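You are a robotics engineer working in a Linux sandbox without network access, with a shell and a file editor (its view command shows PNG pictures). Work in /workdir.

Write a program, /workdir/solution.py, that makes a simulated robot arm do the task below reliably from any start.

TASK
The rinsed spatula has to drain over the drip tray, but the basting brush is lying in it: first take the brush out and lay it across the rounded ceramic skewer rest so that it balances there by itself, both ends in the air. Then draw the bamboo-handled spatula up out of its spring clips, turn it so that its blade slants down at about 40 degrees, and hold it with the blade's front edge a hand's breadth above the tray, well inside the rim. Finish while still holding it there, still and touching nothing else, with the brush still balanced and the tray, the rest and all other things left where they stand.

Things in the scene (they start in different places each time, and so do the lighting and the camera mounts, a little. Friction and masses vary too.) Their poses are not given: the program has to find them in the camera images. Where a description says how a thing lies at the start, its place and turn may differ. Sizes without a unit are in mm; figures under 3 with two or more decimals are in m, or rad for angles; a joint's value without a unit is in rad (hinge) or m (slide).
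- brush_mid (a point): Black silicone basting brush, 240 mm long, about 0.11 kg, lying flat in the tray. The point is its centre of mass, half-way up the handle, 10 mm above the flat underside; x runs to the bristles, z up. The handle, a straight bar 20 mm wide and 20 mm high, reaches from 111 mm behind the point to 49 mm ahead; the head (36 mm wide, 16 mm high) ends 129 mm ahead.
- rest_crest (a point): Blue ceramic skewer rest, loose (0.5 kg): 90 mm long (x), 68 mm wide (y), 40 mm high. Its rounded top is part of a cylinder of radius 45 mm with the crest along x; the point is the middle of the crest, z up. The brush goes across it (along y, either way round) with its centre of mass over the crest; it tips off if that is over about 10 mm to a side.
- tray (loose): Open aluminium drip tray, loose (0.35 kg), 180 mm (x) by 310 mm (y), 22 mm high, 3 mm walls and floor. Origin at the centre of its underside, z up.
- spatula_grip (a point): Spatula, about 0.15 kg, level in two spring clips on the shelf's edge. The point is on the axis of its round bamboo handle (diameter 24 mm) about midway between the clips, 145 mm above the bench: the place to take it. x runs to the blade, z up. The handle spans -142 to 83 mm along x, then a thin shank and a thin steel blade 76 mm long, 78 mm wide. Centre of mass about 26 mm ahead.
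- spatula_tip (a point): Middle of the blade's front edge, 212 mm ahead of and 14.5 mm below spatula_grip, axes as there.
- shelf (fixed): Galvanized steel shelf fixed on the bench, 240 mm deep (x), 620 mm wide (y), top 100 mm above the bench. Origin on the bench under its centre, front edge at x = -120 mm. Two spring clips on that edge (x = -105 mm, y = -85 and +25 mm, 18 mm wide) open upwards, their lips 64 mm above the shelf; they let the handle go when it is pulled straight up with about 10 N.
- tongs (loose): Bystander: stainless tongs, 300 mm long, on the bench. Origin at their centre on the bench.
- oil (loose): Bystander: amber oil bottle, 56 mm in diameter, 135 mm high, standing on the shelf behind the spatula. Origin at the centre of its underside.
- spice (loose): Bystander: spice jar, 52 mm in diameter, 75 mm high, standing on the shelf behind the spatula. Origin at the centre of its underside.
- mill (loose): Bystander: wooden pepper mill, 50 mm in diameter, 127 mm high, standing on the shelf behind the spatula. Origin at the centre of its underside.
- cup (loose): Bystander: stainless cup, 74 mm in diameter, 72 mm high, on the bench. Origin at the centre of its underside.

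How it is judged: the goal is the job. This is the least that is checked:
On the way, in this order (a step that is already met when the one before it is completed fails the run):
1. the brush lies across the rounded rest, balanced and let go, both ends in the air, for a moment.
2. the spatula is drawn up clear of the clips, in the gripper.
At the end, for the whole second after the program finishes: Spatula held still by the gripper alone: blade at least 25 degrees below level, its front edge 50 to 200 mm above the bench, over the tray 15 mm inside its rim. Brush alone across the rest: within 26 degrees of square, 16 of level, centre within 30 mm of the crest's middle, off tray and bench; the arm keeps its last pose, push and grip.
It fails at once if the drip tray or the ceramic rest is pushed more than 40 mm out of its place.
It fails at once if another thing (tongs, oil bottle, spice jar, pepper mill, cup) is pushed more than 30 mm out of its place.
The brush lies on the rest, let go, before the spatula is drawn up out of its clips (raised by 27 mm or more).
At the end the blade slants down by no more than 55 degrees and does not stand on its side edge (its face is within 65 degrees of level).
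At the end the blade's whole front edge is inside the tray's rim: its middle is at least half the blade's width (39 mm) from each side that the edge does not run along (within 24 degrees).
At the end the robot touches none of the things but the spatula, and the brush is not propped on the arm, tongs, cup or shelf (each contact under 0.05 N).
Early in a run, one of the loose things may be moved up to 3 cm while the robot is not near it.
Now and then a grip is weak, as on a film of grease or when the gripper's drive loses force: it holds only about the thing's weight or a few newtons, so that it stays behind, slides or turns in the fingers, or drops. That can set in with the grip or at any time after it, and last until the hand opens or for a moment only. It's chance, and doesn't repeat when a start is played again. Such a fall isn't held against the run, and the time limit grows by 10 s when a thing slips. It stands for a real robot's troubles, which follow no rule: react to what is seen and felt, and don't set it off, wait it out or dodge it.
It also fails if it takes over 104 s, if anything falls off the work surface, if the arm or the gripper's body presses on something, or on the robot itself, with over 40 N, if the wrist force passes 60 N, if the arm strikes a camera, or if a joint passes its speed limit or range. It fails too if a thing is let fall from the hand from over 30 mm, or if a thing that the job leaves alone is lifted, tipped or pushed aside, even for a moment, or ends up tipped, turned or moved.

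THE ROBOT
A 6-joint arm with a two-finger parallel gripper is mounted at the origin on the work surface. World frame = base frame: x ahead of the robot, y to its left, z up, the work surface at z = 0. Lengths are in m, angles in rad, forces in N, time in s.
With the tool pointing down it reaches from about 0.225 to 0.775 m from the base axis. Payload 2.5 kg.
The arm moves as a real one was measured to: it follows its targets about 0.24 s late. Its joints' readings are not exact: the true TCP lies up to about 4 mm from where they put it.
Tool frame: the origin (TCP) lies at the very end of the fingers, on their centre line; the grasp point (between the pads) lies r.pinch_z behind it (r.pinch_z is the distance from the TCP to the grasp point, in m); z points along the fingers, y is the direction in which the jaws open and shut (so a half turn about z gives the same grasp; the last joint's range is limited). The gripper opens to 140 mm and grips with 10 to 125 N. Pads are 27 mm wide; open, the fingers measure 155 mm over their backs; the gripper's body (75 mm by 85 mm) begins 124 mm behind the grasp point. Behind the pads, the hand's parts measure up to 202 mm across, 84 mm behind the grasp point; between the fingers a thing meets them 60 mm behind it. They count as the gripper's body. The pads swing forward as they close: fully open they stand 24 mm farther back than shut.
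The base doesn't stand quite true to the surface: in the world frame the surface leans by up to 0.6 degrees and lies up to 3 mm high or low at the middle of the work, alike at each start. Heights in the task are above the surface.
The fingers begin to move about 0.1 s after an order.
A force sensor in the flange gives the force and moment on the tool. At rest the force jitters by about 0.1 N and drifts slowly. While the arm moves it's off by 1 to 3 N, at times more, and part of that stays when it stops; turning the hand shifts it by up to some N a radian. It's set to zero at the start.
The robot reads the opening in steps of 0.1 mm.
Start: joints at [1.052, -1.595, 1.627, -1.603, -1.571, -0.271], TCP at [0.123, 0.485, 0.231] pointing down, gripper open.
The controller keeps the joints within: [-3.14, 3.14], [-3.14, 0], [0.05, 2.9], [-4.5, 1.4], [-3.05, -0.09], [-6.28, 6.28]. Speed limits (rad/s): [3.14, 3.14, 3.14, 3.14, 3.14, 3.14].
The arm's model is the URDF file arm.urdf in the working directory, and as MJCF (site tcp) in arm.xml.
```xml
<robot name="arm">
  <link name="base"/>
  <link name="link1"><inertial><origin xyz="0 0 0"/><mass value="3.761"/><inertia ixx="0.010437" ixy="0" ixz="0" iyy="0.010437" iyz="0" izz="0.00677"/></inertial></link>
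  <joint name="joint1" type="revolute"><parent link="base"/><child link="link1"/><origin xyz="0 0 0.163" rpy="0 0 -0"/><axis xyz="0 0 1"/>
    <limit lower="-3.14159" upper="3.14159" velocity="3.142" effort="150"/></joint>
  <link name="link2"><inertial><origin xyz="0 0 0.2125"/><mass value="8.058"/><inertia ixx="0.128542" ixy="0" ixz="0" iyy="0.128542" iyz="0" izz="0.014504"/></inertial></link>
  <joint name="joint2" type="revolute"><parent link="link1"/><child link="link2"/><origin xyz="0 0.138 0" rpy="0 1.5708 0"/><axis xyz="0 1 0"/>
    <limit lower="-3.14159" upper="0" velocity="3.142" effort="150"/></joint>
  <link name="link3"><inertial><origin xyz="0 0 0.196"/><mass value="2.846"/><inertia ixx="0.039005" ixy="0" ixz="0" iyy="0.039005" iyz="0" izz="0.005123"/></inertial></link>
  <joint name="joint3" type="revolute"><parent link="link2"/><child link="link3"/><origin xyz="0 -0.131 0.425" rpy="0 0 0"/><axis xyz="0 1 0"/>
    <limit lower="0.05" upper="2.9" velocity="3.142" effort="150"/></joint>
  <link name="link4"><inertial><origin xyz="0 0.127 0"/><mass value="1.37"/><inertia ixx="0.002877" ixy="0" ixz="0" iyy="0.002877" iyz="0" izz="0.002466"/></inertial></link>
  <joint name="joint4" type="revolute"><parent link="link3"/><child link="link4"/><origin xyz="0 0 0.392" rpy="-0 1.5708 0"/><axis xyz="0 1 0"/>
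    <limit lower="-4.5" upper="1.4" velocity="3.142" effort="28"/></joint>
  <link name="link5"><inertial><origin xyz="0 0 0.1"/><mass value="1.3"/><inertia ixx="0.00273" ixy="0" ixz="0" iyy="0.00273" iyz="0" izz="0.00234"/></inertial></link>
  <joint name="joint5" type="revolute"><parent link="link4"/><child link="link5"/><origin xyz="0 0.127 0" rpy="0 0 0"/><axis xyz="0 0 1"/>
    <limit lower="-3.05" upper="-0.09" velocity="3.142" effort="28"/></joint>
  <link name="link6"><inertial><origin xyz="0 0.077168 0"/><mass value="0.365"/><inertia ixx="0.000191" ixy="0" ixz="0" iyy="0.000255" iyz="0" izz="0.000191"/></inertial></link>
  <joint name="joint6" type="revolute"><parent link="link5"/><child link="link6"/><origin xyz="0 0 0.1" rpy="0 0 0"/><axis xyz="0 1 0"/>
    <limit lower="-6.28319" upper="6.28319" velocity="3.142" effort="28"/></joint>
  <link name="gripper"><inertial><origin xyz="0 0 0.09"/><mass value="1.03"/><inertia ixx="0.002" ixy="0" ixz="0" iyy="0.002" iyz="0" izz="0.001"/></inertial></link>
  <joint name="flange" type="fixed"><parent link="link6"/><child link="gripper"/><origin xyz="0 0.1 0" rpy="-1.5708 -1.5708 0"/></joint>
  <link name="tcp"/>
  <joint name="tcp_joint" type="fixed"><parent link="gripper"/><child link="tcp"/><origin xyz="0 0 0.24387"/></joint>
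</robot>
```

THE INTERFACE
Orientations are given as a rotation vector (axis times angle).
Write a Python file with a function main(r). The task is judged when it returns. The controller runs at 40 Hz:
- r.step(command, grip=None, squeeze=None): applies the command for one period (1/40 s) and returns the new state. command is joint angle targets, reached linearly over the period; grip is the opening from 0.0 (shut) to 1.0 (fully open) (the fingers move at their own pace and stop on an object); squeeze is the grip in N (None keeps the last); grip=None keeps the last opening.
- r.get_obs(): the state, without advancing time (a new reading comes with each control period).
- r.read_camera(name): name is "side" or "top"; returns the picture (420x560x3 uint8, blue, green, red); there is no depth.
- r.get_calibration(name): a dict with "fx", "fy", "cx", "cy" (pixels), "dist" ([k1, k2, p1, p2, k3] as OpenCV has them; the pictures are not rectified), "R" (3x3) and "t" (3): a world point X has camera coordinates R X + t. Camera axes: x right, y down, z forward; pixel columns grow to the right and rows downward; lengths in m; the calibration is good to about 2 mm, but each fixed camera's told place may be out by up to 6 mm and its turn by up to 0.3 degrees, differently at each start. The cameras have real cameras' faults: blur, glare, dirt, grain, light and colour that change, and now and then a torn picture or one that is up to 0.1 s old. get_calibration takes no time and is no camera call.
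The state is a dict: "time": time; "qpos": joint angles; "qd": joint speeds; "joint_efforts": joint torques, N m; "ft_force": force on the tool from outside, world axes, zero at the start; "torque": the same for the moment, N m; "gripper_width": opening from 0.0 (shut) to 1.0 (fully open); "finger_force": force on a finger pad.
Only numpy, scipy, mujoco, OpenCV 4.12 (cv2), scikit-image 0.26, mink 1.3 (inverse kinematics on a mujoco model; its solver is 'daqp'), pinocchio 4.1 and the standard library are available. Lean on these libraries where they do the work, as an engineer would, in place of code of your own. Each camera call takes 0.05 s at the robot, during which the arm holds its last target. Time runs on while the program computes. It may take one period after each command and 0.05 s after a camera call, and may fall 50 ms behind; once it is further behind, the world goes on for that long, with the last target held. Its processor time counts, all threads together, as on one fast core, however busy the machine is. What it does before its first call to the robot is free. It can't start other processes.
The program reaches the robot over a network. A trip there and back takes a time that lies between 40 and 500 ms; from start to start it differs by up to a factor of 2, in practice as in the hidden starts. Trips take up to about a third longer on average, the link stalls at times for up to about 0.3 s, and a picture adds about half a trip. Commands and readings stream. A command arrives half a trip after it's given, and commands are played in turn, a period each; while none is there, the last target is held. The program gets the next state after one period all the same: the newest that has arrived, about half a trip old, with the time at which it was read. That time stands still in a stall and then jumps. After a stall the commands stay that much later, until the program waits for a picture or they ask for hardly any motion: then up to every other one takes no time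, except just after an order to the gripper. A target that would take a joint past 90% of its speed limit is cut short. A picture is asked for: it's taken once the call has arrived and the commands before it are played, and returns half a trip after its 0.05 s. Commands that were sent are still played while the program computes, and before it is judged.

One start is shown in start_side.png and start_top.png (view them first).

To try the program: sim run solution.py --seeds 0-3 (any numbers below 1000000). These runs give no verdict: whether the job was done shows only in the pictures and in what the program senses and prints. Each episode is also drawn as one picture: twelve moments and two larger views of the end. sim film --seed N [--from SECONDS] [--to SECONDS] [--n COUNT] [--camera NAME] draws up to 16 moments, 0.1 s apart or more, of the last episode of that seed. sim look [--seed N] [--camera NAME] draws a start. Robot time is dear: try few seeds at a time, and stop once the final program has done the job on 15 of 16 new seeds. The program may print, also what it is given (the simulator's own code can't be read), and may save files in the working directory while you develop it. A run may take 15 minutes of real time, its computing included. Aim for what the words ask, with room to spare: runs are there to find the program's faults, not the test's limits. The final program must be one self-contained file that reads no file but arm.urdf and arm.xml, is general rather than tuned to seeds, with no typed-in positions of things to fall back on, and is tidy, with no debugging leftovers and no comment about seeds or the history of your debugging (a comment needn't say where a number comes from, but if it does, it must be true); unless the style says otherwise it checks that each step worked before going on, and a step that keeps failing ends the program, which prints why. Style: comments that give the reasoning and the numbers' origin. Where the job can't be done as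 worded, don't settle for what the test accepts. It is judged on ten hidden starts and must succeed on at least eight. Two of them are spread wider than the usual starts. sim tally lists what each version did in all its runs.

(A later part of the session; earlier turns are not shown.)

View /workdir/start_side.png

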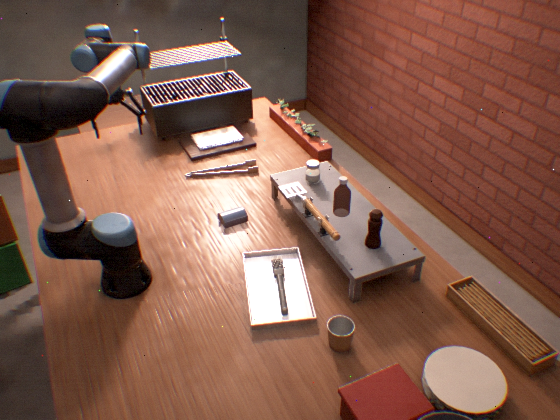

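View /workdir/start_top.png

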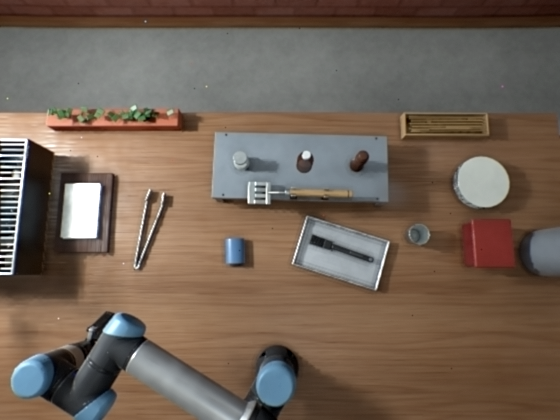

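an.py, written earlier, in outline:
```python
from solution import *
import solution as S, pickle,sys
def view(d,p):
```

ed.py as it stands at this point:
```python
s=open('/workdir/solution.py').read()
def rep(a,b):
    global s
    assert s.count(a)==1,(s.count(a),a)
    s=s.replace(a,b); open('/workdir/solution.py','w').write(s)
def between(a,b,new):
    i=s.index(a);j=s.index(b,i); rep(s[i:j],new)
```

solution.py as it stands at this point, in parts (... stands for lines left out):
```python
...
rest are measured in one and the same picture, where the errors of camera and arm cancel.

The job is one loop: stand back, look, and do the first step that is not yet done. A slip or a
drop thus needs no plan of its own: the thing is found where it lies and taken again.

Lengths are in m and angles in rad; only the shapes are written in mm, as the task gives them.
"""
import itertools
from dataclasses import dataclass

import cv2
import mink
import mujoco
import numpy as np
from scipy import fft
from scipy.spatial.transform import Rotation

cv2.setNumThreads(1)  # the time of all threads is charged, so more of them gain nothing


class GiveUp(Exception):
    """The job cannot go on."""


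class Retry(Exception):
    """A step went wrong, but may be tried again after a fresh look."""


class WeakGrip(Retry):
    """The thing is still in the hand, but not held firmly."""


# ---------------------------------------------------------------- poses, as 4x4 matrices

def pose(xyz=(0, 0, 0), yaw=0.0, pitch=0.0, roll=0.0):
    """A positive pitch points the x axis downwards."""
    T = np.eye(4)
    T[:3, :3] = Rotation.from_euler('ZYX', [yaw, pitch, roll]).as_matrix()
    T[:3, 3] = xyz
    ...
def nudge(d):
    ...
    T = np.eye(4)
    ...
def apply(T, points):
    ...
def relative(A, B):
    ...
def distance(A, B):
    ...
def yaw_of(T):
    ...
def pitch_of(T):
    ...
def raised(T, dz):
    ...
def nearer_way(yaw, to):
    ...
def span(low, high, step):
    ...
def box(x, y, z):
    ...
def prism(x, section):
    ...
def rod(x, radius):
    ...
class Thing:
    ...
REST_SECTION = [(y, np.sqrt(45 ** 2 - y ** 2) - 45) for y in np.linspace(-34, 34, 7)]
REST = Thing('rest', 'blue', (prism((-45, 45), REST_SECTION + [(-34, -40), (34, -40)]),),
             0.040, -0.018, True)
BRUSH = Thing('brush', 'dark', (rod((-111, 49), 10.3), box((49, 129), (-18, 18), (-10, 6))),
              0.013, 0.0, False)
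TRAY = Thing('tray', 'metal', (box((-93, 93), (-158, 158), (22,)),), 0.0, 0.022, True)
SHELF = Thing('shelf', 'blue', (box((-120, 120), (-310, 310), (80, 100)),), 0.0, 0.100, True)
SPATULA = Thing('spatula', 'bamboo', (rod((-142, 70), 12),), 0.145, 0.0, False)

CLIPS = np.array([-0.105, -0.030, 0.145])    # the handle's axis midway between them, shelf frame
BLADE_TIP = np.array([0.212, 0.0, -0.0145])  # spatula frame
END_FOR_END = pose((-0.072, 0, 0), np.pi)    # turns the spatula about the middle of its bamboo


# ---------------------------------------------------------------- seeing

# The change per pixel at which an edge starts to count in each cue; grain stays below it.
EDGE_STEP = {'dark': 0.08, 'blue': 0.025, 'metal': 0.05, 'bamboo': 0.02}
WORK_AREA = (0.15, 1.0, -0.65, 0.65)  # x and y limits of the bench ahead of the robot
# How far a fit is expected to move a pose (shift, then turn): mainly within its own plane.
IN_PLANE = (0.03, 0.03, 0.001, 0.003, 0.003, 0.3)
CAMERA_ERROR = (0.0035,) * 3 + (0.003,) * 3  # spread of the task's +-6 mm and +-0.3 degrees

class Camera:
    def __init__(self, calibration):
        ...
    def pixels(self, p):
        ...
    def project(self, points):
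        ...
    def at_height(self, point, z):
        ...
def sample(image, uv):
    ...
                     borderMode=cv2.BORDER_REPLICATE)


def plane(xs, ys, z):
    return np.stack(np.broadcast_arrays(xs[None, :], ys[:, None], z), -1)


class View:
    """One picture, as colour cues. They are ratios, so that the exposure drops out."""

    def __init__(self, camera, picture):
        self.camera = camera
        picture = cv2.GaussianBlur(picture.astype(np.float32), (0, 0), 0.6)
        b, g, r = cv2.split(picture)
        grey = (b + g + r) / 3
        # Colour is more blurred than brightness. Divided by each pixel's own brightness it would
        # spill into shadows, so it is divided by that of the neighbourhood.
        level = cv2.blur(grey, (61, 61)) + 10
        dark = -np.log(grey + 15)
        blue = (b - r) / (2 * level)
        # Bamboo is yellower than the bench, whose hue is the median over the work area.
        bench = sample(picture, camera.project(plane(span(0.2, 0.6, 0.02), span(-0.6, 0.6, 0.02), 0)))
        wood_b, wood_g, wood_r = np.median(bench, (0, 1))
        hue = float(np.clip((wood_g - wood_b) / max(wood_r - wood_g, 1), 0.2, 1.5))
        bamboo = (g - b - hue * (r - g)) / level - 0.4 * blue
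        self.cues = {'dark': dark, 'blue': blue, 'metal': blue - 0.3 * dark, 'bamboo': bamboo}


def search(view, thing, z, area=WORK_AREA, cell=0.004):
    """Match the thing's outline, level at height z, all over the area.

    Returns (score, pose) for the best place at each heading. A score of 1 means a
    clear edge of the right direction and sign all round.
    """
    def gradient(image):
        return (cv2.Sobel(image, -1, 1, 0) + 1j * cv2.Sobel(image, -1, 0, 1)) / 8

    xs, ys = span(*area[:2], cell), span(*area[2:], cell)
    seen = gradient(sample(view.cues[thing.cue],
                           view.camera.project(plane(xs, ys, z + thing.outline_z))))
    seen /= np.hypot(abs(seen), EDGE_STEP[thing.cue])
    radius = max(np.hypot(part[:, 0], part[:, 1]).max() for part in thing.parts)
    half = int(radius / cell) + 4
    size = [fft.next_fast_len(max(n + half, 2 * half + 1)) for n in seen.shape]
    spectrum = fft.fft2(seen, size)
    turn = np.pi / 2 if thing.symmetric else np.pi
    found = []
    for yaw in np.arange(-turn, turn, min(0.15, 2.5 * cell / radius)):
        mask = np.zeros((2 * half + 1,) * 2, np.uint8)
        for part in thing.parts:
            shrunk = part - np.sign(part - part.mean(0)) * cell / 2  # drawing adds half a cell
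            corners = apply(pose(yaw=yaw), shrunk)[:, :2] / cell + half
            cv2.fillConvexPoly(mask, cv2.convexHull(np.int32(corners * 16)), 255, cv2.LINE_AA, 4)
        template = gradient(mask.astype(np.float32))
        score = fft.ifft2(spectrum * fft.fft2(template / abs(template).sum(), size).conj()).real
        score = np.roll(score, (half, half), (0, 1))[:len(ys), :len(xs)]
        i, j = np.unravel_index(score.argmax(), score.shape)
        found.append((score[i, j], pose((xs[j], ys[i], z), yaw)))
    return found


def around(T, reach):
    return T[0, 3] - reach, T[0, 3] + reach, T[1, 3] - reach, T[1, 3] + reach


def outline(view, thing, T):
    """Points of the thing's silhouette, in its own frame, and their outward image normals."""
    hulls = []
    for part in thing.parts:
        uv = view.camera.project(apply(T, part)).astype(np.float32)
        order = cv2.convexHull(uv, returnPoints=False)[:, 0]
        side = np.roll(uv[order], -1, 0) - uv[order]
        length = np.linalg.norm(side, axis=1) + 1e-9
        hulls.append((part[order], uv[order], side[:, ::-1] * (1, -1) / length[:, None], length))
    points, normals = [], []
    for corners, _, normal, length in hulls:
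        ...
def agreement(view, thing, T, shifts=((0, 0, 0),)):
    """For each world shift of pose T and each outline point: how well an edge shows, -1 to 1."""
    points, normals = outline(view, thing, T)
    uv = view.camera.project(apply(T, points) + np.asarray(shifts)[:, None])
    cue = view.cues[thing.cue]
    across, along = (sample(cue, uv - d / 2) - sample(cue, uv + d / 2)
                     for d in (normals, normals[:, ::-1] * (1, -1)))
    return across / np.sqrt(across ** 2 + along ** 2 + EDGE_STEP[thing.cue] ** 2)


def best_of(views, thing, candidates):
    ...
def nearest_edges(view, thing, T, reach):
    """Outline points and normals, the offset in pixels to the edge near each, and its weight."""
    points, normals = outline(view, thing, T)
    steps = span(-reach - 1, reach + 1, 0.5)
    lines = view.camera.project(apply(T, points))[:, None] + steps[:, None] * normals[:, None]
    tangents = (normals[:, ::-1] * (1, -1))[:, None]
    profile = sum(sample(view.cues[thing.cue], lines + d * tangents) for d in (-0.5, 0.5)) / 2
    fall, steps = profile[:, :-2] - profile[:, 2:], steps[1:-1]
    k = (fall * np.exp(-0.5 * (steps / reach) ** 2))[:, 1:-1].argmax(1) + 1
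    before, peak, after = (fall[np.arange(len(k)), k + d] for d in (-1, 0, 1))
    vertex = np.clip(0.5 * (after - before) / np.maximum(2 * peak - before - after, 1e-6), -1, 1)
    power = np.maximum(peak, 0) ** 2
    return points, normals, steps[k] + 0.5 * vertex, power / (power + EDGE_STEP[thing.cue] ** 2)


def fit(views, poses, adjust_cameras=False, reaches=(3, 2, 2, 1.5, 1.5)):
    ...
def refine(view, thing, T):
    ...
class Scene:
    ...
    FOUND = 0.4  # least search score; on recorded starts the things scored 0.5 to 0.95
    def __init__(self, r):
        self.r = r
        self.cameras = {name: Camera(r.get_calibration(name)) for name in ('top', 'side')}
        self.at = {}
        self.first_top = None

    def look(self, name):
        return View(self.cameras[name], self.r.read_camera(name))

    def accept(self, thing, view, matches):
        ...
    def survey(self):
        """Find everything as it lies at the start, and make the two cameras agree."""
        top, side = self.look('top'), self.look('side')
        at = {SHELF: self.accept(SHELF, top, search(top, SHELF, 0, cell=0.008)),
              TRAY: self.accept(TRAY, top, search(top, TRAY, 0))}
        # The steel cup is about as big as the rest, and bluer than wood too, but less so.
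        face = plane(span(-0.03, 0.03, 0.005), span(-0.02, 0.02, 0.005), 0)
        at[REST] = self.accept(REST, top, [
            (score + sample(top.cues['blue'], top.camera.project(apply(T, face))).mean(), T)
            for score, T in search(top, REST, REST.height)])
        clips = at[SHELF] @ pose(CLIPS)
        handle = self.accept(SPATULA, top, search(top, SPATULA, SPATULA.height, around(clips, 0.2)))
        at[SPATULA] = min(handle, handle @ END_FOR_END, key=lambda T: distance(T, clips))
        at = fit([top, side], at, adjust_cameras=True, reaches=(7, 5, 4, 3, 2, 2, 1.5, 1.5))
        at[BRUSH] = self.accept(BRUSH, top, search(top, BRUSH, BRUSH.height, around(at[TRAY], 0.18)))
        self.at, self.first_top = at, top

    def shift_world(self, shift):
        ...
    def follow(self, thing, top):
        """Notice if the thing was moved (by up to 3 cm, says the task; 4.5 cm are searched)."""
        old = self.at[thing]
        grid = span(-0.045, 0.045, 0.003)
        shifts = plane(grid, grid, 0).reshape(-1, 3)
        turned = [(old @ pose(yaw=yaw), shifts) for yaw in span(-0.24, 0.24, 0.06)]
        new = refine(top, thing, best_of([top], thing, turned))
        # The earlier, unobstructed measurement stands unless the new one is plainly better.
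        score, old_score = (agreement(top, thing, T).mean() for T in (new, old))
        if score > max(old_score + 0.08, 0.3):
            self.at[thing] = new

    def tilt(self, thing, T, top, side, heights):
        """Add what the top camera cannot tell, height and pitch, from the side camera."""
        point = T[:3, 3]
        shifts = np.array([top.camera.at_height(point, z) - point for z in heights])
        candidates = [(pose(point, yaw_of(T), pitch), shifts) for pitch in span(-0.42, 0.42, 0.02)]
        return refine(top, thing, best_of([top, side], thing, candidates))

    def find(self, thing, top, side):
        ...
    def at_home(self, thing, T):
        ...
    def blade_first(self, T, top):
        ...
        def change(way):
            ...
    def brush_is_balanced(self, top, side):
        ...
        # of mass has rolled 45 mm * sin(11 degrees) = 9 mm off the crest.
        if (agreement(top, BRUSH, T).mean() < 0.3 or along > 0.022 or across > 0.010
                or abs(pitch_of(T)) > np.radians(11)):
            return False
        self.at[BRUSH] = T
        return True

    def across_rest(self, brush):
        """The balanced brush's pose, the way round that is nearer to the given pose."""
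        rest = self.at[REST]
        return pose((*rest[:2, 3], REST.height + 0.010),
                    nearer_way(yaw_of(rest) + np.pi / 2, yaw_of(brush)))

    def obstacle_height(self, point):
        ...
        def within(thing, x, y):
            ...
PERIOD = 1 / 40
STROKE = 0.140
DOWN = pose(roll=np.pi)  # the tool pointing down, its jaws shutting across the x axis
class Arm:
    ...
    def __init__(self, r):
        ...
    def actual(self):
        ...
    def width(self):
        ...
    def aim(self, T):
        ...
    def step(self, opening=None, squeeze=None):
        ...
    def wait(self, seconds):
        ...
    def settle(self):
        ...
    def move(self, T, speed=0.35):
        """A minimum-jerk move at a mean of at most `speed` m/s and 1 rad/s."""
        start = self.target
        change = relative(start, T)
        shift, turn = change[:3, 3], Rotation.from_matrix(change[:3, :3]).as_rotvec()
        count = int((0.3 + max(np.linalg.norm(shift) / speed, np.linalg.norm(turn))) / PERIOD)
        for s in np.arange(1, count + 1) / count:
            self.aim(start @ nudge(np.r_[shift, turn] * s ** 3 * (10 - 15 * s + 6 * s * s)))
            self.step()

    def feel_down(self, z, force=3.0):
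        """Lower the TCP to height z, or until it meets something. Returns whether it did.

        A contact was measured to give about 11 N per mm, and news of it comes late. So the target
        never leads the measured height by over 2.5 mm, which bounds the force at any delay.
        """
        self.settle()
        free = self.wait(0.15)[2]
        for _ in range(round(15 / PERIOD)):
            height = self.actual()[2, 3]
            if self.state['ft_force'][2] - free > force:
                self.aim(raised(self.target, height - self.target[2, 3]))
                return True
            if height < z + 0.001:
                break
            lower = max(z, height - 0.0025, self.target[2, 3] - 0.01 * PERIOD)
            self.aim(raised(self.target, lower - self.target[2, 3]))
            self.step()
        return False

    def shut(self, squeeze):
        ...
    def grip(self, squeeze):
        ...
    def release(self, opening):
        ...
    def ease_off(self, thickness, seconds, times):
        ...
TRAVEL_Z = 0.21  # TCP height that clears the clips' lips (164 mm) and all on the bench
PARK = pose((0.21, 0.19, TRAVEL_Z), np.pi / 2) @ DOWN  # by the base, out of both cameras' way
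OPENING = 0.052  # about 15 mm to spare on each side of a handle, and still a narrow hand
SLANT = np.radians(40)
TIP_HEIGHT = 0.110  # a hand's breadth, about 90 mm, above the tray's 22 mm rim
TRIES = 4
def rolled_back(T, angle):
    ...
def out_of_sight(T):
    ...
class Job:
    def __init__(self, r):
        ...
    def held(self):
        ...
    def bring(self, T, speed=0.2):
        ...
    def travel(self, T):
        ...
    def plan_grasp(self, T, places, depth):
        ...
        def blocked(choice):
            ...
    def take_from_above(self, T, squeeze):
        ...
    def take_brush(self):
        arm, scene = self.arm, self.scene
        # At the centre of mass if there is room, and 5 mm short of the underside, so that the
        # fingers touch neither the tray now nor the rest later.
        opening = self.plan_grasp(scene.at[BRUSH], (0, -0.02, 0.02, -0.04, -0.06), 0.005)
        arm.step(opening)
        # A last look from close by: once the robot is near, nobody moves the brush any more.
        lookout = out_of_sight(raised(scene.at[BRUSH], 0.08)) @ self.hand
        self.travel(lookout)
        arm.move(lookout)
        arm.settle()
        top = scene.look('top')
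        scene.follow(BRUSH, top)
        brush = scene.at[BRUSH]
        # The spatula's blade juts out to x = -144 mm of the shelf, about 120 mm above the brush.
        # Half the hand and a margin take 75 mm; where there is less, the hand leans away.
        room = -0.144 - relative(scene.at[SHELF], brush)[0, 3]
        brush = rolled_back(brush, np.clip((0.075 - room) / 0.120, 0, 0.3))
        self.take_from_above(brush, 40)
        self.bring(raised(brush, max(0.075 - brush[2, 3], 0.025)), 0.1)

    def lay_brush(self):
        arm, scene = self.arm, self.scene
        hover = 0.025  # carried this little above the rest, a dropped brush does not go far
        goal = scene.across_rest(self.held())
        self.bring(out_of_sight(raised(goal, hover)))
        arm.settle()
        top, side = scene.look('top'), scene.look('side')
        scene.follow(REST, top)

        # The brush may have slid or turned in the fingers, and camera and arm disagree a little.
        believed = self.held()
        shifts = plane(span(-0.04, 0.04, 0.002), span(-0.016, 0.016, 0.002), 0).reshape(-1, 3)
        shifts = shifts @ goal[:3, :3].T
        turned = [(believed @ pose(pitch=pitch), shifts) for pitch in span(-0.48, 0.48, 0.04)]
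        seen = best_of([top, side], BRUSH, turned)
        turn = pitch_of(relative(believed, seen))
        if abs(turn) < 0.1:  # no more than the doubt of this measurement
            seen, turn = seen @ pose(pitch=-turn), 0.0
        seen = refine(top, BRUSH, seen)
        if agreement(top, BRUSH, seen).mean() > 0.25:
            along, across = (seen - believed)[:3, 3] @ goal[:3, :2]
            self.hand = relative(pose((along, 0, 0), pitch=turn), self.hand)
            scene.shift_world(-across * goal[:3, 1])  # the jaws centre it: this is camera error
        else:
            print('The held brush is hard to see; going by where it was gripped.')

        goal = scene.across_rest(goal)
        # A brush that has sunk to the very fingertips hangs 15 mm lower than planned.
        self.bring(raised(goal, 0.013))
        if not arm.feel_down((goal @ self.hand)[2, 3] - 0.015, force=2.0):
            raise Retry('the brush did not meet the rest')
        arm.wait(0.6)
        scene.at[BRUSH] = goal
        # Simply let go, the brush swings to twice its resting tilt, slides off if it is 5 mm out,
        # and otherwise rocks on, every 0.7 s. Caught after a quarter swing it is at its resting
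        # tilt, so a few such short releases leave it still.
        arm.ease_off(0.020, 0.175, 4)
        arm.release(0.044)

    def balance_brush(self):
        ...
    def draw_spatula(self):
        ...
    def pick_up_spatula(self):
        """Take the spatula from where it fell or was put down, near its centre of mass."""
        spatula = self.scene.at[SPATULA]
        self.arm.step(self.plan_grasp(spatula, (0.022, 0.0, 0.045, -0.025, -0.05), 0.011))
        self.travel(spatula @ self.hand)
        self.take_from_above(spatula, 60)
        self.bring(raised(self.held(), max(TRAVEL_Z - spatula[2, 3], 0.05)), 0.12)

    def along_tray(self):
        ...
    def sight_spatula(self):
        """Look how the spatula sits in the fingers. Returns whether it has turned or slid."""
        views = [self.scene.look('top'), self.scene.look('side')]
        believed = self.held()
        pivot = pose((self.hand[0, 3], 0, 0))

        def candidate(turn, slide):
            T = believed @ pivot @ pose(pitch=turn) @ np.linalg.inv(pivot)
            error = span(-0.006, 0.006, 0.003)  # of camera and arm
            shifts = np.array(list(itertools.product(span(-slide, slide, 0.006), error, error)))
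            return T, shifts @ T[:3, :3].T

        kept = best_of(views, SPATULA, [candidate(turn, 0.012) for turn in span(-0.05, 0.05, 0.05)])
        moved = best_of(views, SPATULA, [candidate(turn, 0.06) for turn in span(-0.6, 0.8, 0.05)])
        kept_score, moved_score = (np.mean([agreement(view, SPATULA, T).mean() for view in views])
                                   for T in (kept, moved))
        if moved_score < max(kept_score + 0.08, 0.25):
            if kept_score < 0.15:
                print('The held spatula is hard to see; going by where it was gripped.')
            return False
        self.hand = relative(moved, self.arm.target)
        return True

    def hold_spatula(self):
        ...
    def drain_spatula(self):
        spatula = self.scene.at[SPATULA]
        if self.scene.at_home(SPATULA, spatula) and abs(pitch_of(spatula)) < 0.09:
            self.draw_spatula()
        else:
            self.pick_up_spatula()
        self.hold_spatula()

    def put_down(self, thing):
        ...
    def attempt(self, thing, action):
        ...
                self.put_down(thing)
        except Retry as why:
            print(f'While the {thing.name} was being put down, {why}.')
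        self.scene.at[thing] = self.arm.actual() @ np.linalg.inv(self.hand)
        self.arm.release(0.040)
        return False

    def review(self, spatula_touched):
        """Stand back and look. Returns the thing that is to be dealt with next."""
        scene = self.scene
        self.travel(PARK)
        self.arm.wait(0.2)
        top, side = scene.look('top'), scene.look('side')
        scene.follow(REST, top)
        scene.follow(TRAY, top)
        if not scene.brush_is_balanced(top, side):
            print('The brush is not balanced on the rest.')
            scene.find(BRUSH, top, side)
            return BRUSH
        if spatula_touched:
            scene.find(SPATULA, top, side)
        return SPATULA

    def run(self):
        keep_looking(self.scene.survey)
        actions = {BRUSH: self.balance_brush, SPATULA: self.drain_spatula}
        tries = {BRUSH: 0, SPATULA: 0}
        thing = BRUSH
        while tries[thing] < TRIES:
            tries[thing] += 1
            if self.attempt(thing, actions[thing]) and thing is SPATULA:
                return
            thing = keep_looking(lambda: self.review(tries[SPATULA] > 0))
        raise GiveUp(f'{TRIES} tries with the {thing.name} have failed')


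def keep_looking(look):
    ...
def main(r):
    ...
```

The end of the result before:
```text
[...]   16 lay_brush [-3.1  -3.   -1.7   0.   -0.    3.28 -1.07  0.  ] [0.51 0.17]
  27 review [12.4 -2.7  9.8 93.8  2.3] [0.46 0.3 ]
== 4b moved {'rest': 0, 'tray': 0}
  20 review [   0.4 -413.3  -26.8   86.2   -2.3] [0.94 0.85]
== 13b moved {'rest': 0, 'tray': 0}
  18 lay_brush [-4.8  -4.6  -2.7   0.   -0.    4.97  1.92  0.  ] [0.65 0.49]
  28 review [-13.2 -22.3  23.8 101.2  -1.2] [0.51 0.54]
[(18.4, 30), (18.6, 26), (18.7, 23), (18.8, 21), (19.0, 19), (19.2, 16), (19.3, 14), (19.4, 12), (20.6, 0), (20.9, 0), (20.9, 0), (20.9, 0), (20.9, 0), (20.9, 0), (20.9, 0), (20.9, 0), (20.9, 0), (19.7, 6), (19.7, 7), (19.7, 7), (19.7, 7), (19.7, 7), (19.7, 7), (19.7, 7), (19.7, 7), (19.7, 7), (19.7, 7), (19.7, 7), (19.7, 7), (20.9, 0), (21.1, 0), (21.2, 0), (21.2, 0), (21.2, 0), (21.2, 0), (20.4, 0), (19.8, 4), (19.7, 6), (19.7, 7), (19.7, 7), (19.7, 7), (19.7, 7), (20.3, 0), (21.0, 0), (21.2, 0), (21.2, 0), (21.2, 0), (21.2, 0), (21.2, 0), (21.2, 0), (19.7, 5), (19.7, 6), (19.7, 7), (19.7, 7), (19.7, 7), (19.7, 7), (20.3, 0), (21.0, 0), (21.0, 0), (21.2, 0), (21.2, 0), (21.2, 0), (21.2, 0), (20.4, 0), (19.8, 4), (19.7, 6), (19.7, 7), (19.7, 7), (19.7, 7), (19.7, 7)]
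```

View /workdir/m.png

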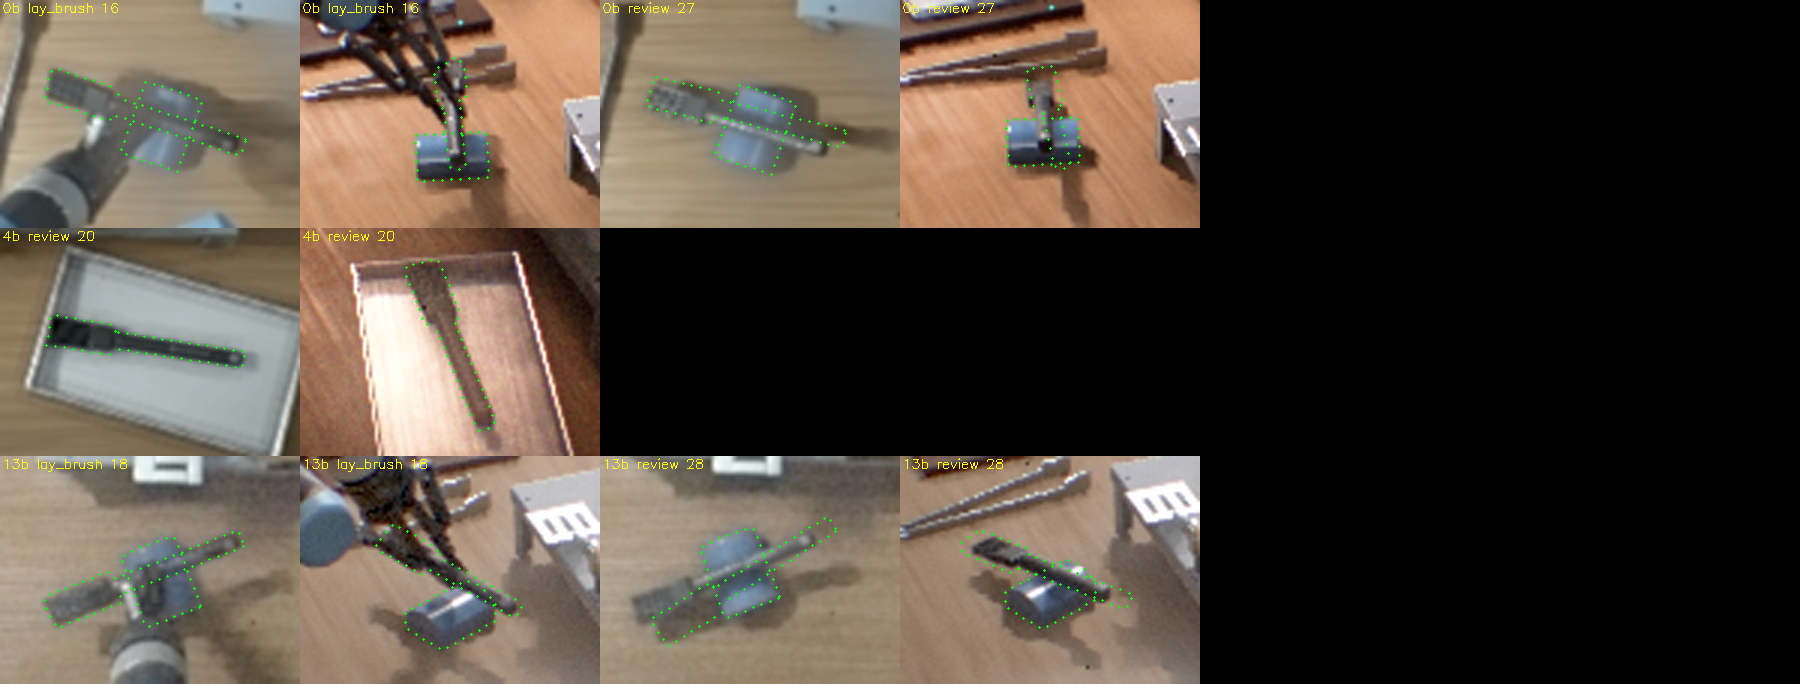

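```bash
cd /workdir; cat > t5.py <<'E'
from an import *
def cues(v,ref):
    def ch(pic):
        p=cv2.GaussianBlur(pic.astype('f4'),(0,0),.6);b,g,r=cv2.split(p);grey=(b+g+r)/3
        return -np.log(grey+15),(b-r)/(cv2.GaussianBlur(grey,(0,0),1.)+10)
    d,c=ch(v.pic);d0,c0=ch(ref.pic)
    dc=cv2.morphologyEx(d,cv2.MORPH_CLOSE,cv2.getStructuringElement(2,(5,5)))
    A=.5*dc+1.5*np.minimum(c,0)
    dd=d-d0;dd-=cv2.blur(dd,(101,101));cc=c-c0;cc-=cv2.blur(cc,(101,101))
    B=np.hypot(.5*dd,2*cc)
    return A,B
rows=[]
for cam in(0,1):
  o=[]
  for n in '0 0b 4 13 13b 9 11 15'.split():
    d=pickle.load(open(f'data/r{n}.pkl','rb'));i=[i for i,p in enumerate(d['pics']) if p['who']=='review'][0]
    v=view(d,d['pics'][i+cam]);ref=view(d,d['pics'][cam]);u=np.int32(v.camera.project(d['at']['rest'][:3,3]+(0,.04,0)))
    h=(55,40)[cam];sl=np.s_[u[1]-h*3//4:u[1]+h*3//4,u[0]-h:u[0]+h]
    o.append(np.vstack([cv2.resize(x,(240,180),interpolation=cv2.INTER_CUBIC) for x in [v.pic[sl]]+[cv2.cvtColor(np.clip((c[sl]-np.median(c[sl]))*180+40,0,255).astype('u1'),8) for c in cues(v,ref)]]))
  rows.append(np.hstack(o))
cv2.imwrite('m.png',np.vstack(rows))
E
python3 t5.py
```

View /workdir/m.png

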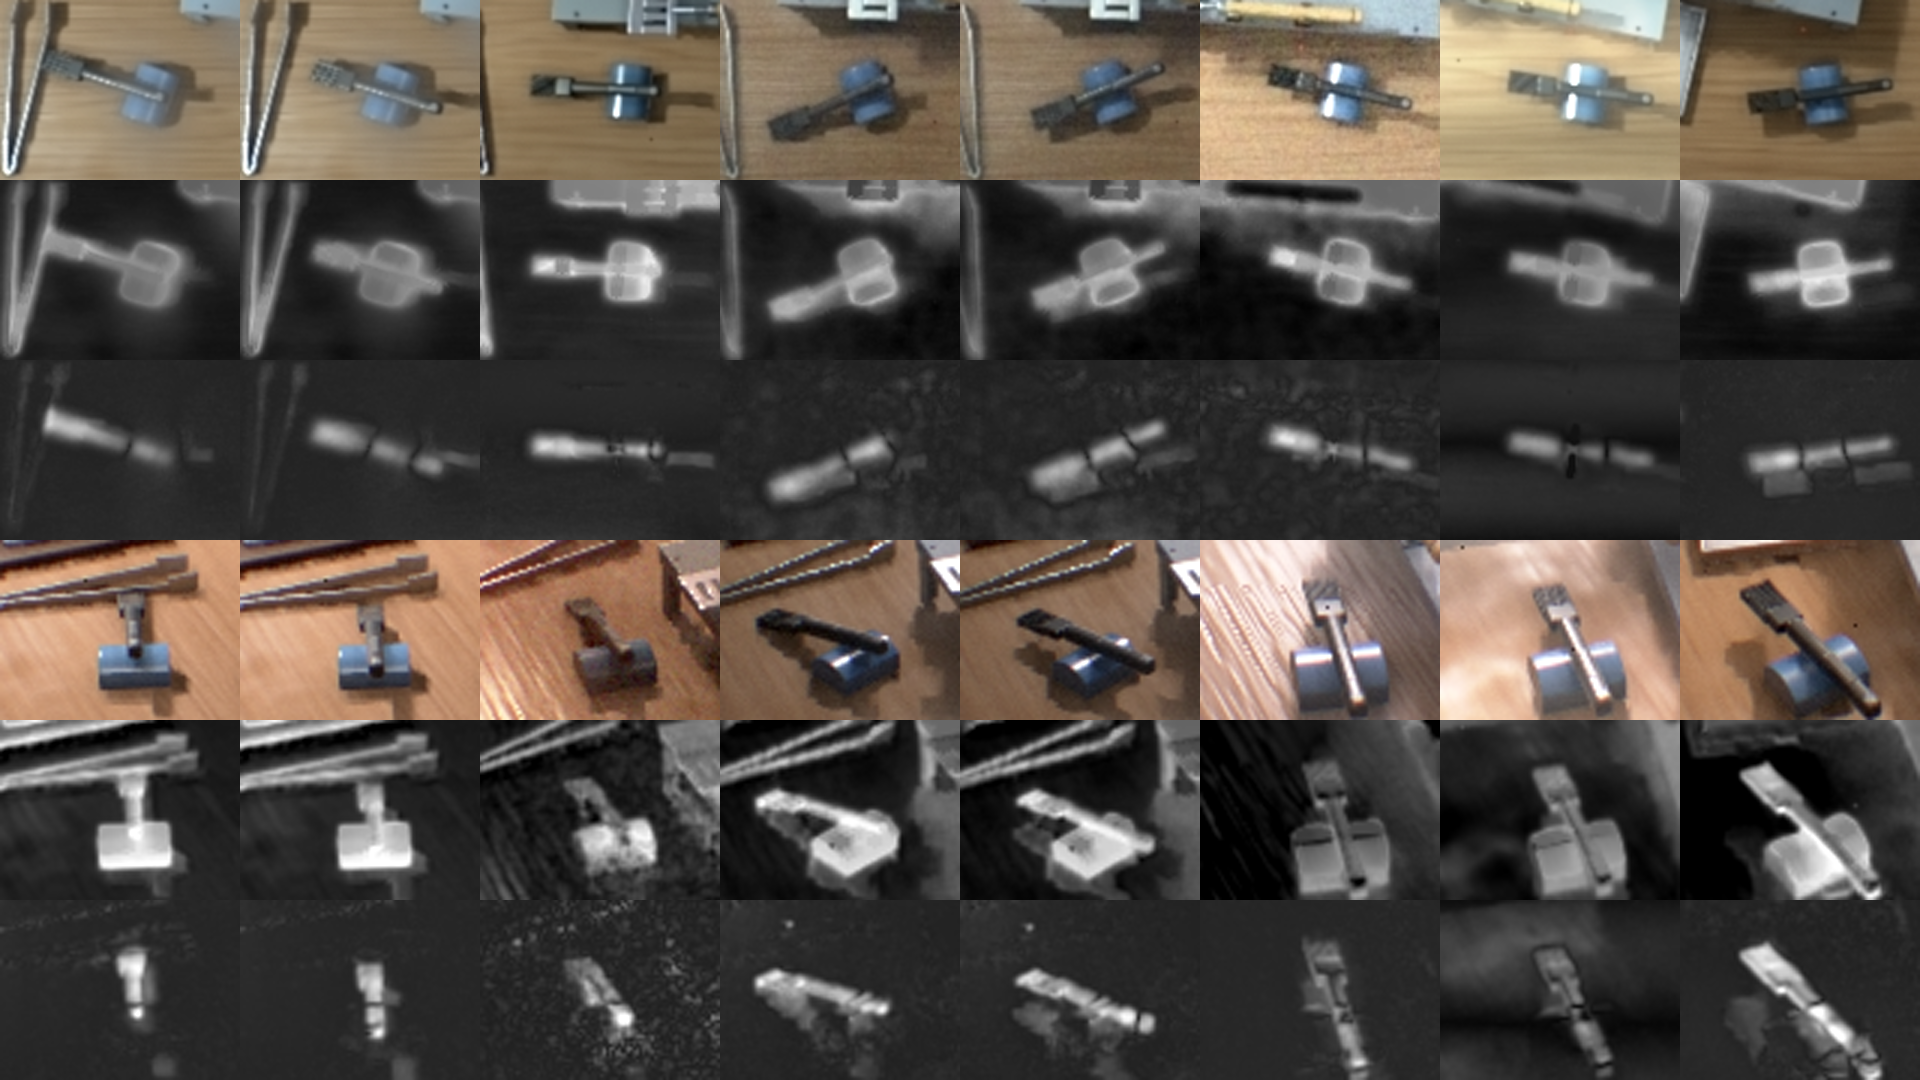

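```bash
cd /workdir; python3 - <<'E'
from ed import *
rep("import itertools\n","import copy\nimport itertools\n")
rep("from scipy import fft\n","from scipy import fft, ndimage\n")
between("# The change per pixel at which","WORK_AREA","")
between("class View:","def search(",'''class View:
    """One picture, as colour cues.

    The cues are ratios, so that the exposure drops out. Each is scaled so that an edge starts to
    count at a change of 1 per pixel, which the grain stays below.
    """

    def __init__(self, camera, picture):
        self.camera, self.picture = camera, picture
        smooth = cv2.GaussianBlur(picture.astype(np.float32), (0, 0), 0.6)
        b, g, r = cv2.split(smooth)
        grey = (b + g + r) / 3
        self.dark = -np.log(grey + 15)
        self.tint = (b - r) / (cv2.GaussianBlur(grey, (0, 0), 1.0) + 10)  # alike in light and shade
        # Colour is more blurred than brightness, so the tint spills into shadows. For placing
        # edges, colour is divided by the brightness of the wider neighbourhood instead.
        level = cv2.blur(grey, (61, 61)) + 10
        blue = (b - r) / level
        # Bamboo is yellower than the bench, whose hue is the median over the work area.
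        bench = camera.project(plane(span(0.2, 0.6, 0.02), span(-0.6, 0.6, 0.02), 0))
        wood_b, wood_g, wood_r = np.median(sample(smooth, bench), (0, 1))
        hue = float(np.clip((wood_g - wood_b) / max(wood_r - wood_g, 1), 0.2, 1.5))
        yellow = (g - b - hue * (r - g)) / level
        self.cues = {'dark': 12 * self.dark, 'blue': 20 * blue,
                     'metal': 10 * blue - 6 * self.dark, 'bamboo': 50 * yellow - 10 * blue}

    def against(self, background):
        """This view with, for every cue, how much it differs from the background view.

        The glossy brush may look as light as the wood, and its shadow darker than itself. A change
        of tint therefore counts four times as much as one of brightness.
        """
        def change(new, old):
            light = ndimage.median_filter(cv2.resize(new - old, (70, 53), None, 0, 0, cv2.INTER_AREA), 9)
            return new - old - cv2.resize(light, new.shape[::-1])

        view = copy.copy(self)
        view.cues = dict.fromkeys(self.cues, np.hypot(8 * change(self.dark, background.dark),
                                                      32 * change(self.tint, background.tint)))
        return view

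    def mask(self, parts, poses):
        """The pixels that the parts cover in any of the poses, and 4 more for blur."""
        mask = np.zeros(self.dark.shape, np.uint8)
        for part, T in itertools.product(parts, poses):
            corners = np.int32(self.camera.project(apply(T, part)).round())
            cv2.fillConvexPoly(mask, cv2.convexHull(corners), 1)
        return cv2.dilate(mask, cv2.getStructuringElement(cv2.MORPH_ELLIPSE, (9, 9)))

    def without(self, parts, T):
        """This view with the parts at pose T painted out."""
        return View(self.camera, cv2.inpaint(self.picture, self.mask(parts, [T]), 3, cv2.INPAINT_NS))

    def with_moved(self, thing, old, new):
        """This view as it would be with the thing moved a little."""
        corners = np.vstack(thing.parts)
        warp, _ = cv2.estimateAffine2D(*(self.camera.project(apply(T, corners)) for T in (old, new)))
        moved = cv2.warpAffine(self.picture, warp, self.dark.shape[::-1])
        patch = self.mask(thing.parts, [old, new])[..., None]
        return View(self.camera, np.where(patch, moved, self.picture))


''')
rep("np.hypot(abs(seen), EDGE_STEP[thing.cue])","np.hypot(abs(seen), 1)")
rep("along ** 2 + EDGE_STEP[thing.cue] ** 2","along ** 2 + 1")
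rep("power + EDGE_STEP[thing.cue] ** 2","power + 1")
rep("END_FOR_END = ","STEEL = (rod((70, 136), 10), box((136, 212), (-39, 39), (-16, -12)))  # its shank and blade\nEND_FOR_END = ")
rep('''        self.first_top = None

    def look(self, name):
        return View(self.cameras[name], self.r.read_camera(name))
''','''        self.backgrounds = {}  # for the brush and the spatula: top and side views without it

    def look(self, names=('top', 'side')):
        return [View(self.cameras[name], self.r.read_camera(name)) for name in names]

    def isolate(self, thing, views):
        return [view.against(empty) for view, empty in zip(views, self.backgrounds[thing])]
''')
rep("top, side = self.look('top'), self.look('side')","top, side = self.look()")
rep("apply(T, face))).mean(), T)","apply(T, face))).mean() / 40, T)")
rep("        self.at, self.first_top = at, top\n","""        self.at = at
        self.backgrounds[BRUSH] = [view.without(BRUSH.parts, at[BRUSH]) for view in (top, side)]
""")
rep('''            self.at[thing] = new
''','''            self.at[thing] = new
            if thing not in self.backgrounds:
                for views in self.backgrounds.values():
                    views[:] = [view.with_moved(thing, old, new) for view in views]
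''')
between("    def tilt(self","    def across_rest",'''    def find(self, thing, views):
        """Find the brush or the spatula wherever it has come to lie."""
        top, side = self.isolate(thing, views)
        # Something else may have been shifted too, so the thing's own colour has a say.
        matches = [(score + 0.3 * agreement(views[0], thing, T).mean(), T)
                   for z in {0.03, max(thing.height, 0.03)}
                   for score, T in search(top, thing, z, around(self.at[thing], 0.36))]
        T = self.accept(thing, top, matches)
        if thing is SPATULA:  # its handle looks alike both ways round
            blade = plane(span(0.09, 0.21, 0.004), span(-0.03, 0.03, 0.004), -0.01)
            T = max(T, T @ END_FOR_END, key=lambda way: np.sqrt(
                sample(top.cues[thing.cue], top.camera.project(apply(way, blade)))).mean())
        # Height and pitch hardly show from above: the side camera picks them.
        point = T[:3, 3]
        on_shelf = self.obstacle_height(top.camera.at_height(point, 0.12)) >= 0.1
        heights = span(0.112, 0.180, 0.002) if on_shelf else span(0.010, 0.056, 0.002)
        shifts = np.array([top.camera.at_height(point, z) - point + slide * T[:3, 0]
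                           for z in heights for slide in span(-0.006, 0.006, 0.002)])
        pitched = [(pose(point, yaw_of(T), pitch), shifts) for pitch in span(-0.42, 0.42, 0.02)]
        self.at[thing] = fit([top, side], {thing: best_of([top, side], thing, pitched)})[thing]

    def brush_is_balanced(self):
        """Whether the brush was last seen across the middle of the rest, about level."""
        brush = relative(self.at[REST], self.at[BRUSH])
        # An end meets the bench at a pitch of about 17 degrees; 10 leave room. By then the centre
        # of mass has rolled 45 mm * sin(10 degrees) = 8 mm off the crest.
        return (np.all(abs(brush[:3, 3] - (0, 0, 0.010)) < (0.022, 0.010, 0.015))
                and abs(brush[0, 0]) < np.sin(np.radians(15))
                and abs(pitch_of(brush)) < np.radians(10))

    def spatula_is_clipped(self):
        spatula = relative(self.at[SHELF] @ pose(CLIPS), self.at[SPATULA])
        return (np.all(abs(spatula[:3, 3]) < (0.010, 0.040, 0.010))
                and abs(spatula[1, 0]) > np.cos(np.radians(5)))

''')
rep('''        count = int((0.3 + max(np.linalg.norm(shift) / speed, np.linalg.norm(turn))) / PERIOD)
        for s in np.arange(1, count + 1) / count:
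            self.aim(start @ nudge(np.r_[shift, turn] * s ** 3 * (10 - 15 * s + 6 * s * s)))
''','''        # A dry run shows whether the path is in reach, and how fast the joints would turn.
        path = [self.commanded.q]
        for s in span(0.1, 1, 0.1):
            self.aim(start @ nudge(np.r_[shift, turn] * s))
            path.append(self.commanded.q)
        self.commanded.update(path[0])
        joint_turn = abs(np.diff(path, axis=0)).max() / 0.1
        count = int((0.3 + max(np.linalg.norm(shift) / speed, joint_turn)) / PERIOD)
        for s in np.arange(1, count + 1) / count:
            self.aim(start @ nudge(np.r_[shift, turn] * s ** 3 * (10 - 15 * s + 6 * s * s)))
''')
rep("at most `speed` m/s and 1 rad/s.","at most `speed` m/s, and 1 rad/s in any joint.")
between("        for _ in range(round(15 / PERIOD)):","    def shut(",'''        heights = [self.actual()[2, 3]]
        while heights[-1] > z + 0.001:
            stuck = len(heights) > 60 and heights[-60] - heights[-1] < 0.001  # for 1.5 s
            if stuck or self.state['ft_force'][2] - free > force:
                self.aim(raised(self.target, heights[-1] - self.target[2, 3]))
                return True
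            lower = max(z, heights[-1] - 0.0025, self.target[2, 3] - 0.01 * PERIOD)
            self.aim(raised(self.target, lower - self.target[2, 3]))
            self.step()
            heights.append(self.actual()[2, 3])
        return False

''')
rep('''        top = scene.look('top')
        scene.follow(BRUSH, top)
''','''        views = scene.look(['top'])
        scene.follow(TRAY, views[0])
        scene.follow(BRUSH, scene.isolate(BRUSH, views)[0])
''')
rep('''        top, side = scene.look('top'), scene.look('side')
        scene.follow(REST, top)

''','''        views = scene.look()
        scene.follow(REST, views[0])
        top, side = scene.isolate(BRUSH, views)

''')
rep("seen = best_of([top, side], BRUSH, turned)","seen = best_of([views[0], top, side], BRUSH, turned)")
rep("seen = refine(top, BRUSH, seen)","seen = fit([views[0], top], {BRUSH: seen})[BRUSH]")
rep("views = [self.scene.look('top'), self.scene.look('side')]","views = self.scene.look()\n        views = [views[0], *self.scene.isolate(SPATULA, views)]")
rep('''        spatula = self.scene.at[SPATULA]
        if self.scene.at_home(SPATULA, spatula) and abs(pitch_of(spatula)) < 0.09:''','''        if self.scene.spatula_is_clipped():''')
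between("    def review(self","    def run(",'''    def review(self):
        """Stand back and look. Returns the thing that is to be dealt with next."""
        scene = self.scene
        self.travel(PARK)
        self.arm.wait(0.2)
        views = scene.look()
        scene.follow(REST, views[0])
        scene.follow(TRAY, views[0])
        scene.find(BRUSH, views)
        if not scene.brush_is_balanced():
            print('The brush is not balanced on the rest.')
            return BRUSH
        if SPATULA in scene.backgrounds:
            scene.find(SPATULA, views)
        else:  # still untouched in its clips
            scene.backgrounds[SPATULA] = [view.without(SPATULA.parts + STEEL, scene.at[SPATULA])
                                          for view in views]
        return SPATULA

''')
rep("keep_looking(lambda: self.review(tries[SPATULA] > 0))","keep_looking(self.review)")
rep('''class WeakGrip(Retry):
    """The thing is still in the hand, but not held firmly."""


''','')
import ed; ed.s=ed.s.replace('WeakGrip','Retry'); open('solution.py','w').write(ed.s)
E
cat > t6.py <<'E'
from an import *
import time
class RP:
    def __init__(s,d):s.d=d;s.i=0
    def get_calibration(s,n):return s.d['cal'][n]
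    def read_camera(s,n):return s.d['pics'][s.i+(n=='side')]['pic']
if __name__=='__main__':
  o=[]
  for n in sys.argv[1:]:
    d=pickle.load(open(f'data/r{n}.pkl','rb'));r=RP(d);sc=Scene(r);sc.survey();V0=sc.look();R=sc.at[REST]
    alt=[]
    cap=Thing('c','blue',(prism((-45,45),REST_SECTION),),0,0,True)
    vt=copy.copy(V0[0]);vt.cues={'blue':20*vt.tint};vs=copy.copy(V0[1]);vs.cues={'blue':20*vs.tint}
    for v,m in((V0[0],REST),(V0[0],cap),(vt,REST),(vt,cap),(V0[1],REST),(vs,REST)): alt.append(relative(R,refine(v,m,R))[1,3]*1e3)
    print('==',n,'y %.2f'%R[1,3],'rest alts',np.array(alt))
    for i,p in enumerate(d['pics']):
        if p['cam']!='top':continue
        r.i=i
        if p['who']=='lay_brush':
            V=sc.look();N=sc.isolate(BRUSH,V);b=p['T']@np.linalg.inv(p['hand'])
            print('   in hand',np.array([relative(b,fit(v,{BRUSH:b})[BRUSH])[0,3]*1e3 for v in([V[0]],[N[0]],[V[0],N[0]])]))
        if p['who']=='review':
            V=sc.look();sc.at[BRUSH]=p['at']['brush'];t=time.time();sc.follow(REST,V[0]);sc.find(BRUSH,V);T=sc.at[BRUSH];x=f(relative(R,T))
            print('   review',x,'true crest %.1f'%(x[1]-45*np.sin(np.radians(x[4]))),sc.brush_is_balanced(),np.array([agreement(v,BRUSH,T).mean() for v in sc.isolate(BRUSH,V)]),round(time.time()-t,2),sc.at[REST] is R)
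            for v in V: v.pic=v.picture;o.append(draw(v,[(BRUSH,T)],T,txt=n))
  o+=[o[0]*0]*(-len(o)%6);cv2.imwrite('m.png',np.vstack([np.hstack(o[i:i+6]) for i in range(0,len(o),6)]))
E
python3 t6.py 0 0b 4 4b 13 13b 9 11 15
```

View /workdir/m.png

```text
== 0 y 0.30 rest alts [-0.47 -1.91 -0.19 -1.58  0.57  1.8 ]
   in hand [-3.47 -5.2  -3.99]
   review [ 2.1 55.5 -6.1 89.8  5.7] true crest 51.0 False [0.72 0.76] 0.28 True
== 0b y 0.30 rest alts [-0.47 -1.91 -0.19 -1.58  0.57  1.8 ]
   in hand [-3.57 -4.69 -3.92]
   review [ 1.6  5.   8.  90.3  9.2] true crest -2.2 True [0.67 0.86] 0.29 True
== 4 y 0.19 rest alts [-0.22 -1.56 -0.25 -1.59  0.42  1.03]
   in hand [-3.02  0.25 -2.35]
   review [ 0.6 43.7 -7.3 91.7 11.5] true crest 34.7 False [0.81 0.61] 0.29 True
   in hand [-2.93 -2.72 -3.09]
== 4b y 0.19 rest alts [-0.22 -1.56 -0.25 -1.59  0.42  1.03]
   review [   1.9 -413.9  -23.8   86.5   -3.4] true crest -411.2 False [0.91 0.7 ] 0.29 True
== 13 y 0.26 rest alts [-0.4  -1.43 -0.65 -1.81  0.92  1.96]
   in hand [-5.17 -1.2  -3.91]
   review [-1.7 44.4  1.4 91.8 11.5] true crest 35.4 False [0.73 0.83] 0.29 True
   in hand [-1.11 -1.47 -1.44]
   review [-4.5 52.4 -1.2 91.2 11.5] true crest 43.4 False [0.73 0.84] 0.29 True
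== 13b y 0.26 rest alts [-0.4  -1.43 -0.65 -1.81  0.92  1.96]
   in hand [-5.07 -2.43 -4.78]
   review [-0.6  1.6 10.1 91.4  5.8] true crest -2.9 True [0.74 0.84] 0.3 True
== 9 y -0.25 rest alts [ 0.81  1.87  0.33  1.48 -0.62  0.15]
   in hand [-0.37  1.46  0.43]
   review [-1.8 -0.6 17.  89.9  6.9] true crest -6.0 True [0.78 0.71] 0.32 True
== 11 y -0.19 rest alts [ 1.03  2.37  0.36  1.25 -0.66 -0.07]
   in hand [ 0.23 -0.32  0.11]
   review [-0.2 -3.2 12.  89.7 10.3] true crest -11.2 False [0.72 0.65] 0.31 True
== 15 y -0.19 rest alts [ 0.09  1.63  0.13  1.59 -0.07  0.96]
   in hand [ 2.41 -0.12  1.28]
   review [ 0.6 -0.5  8.6 90.1  2.3] true crest -2.3 True [0.81 0.81] 0.32 True
```

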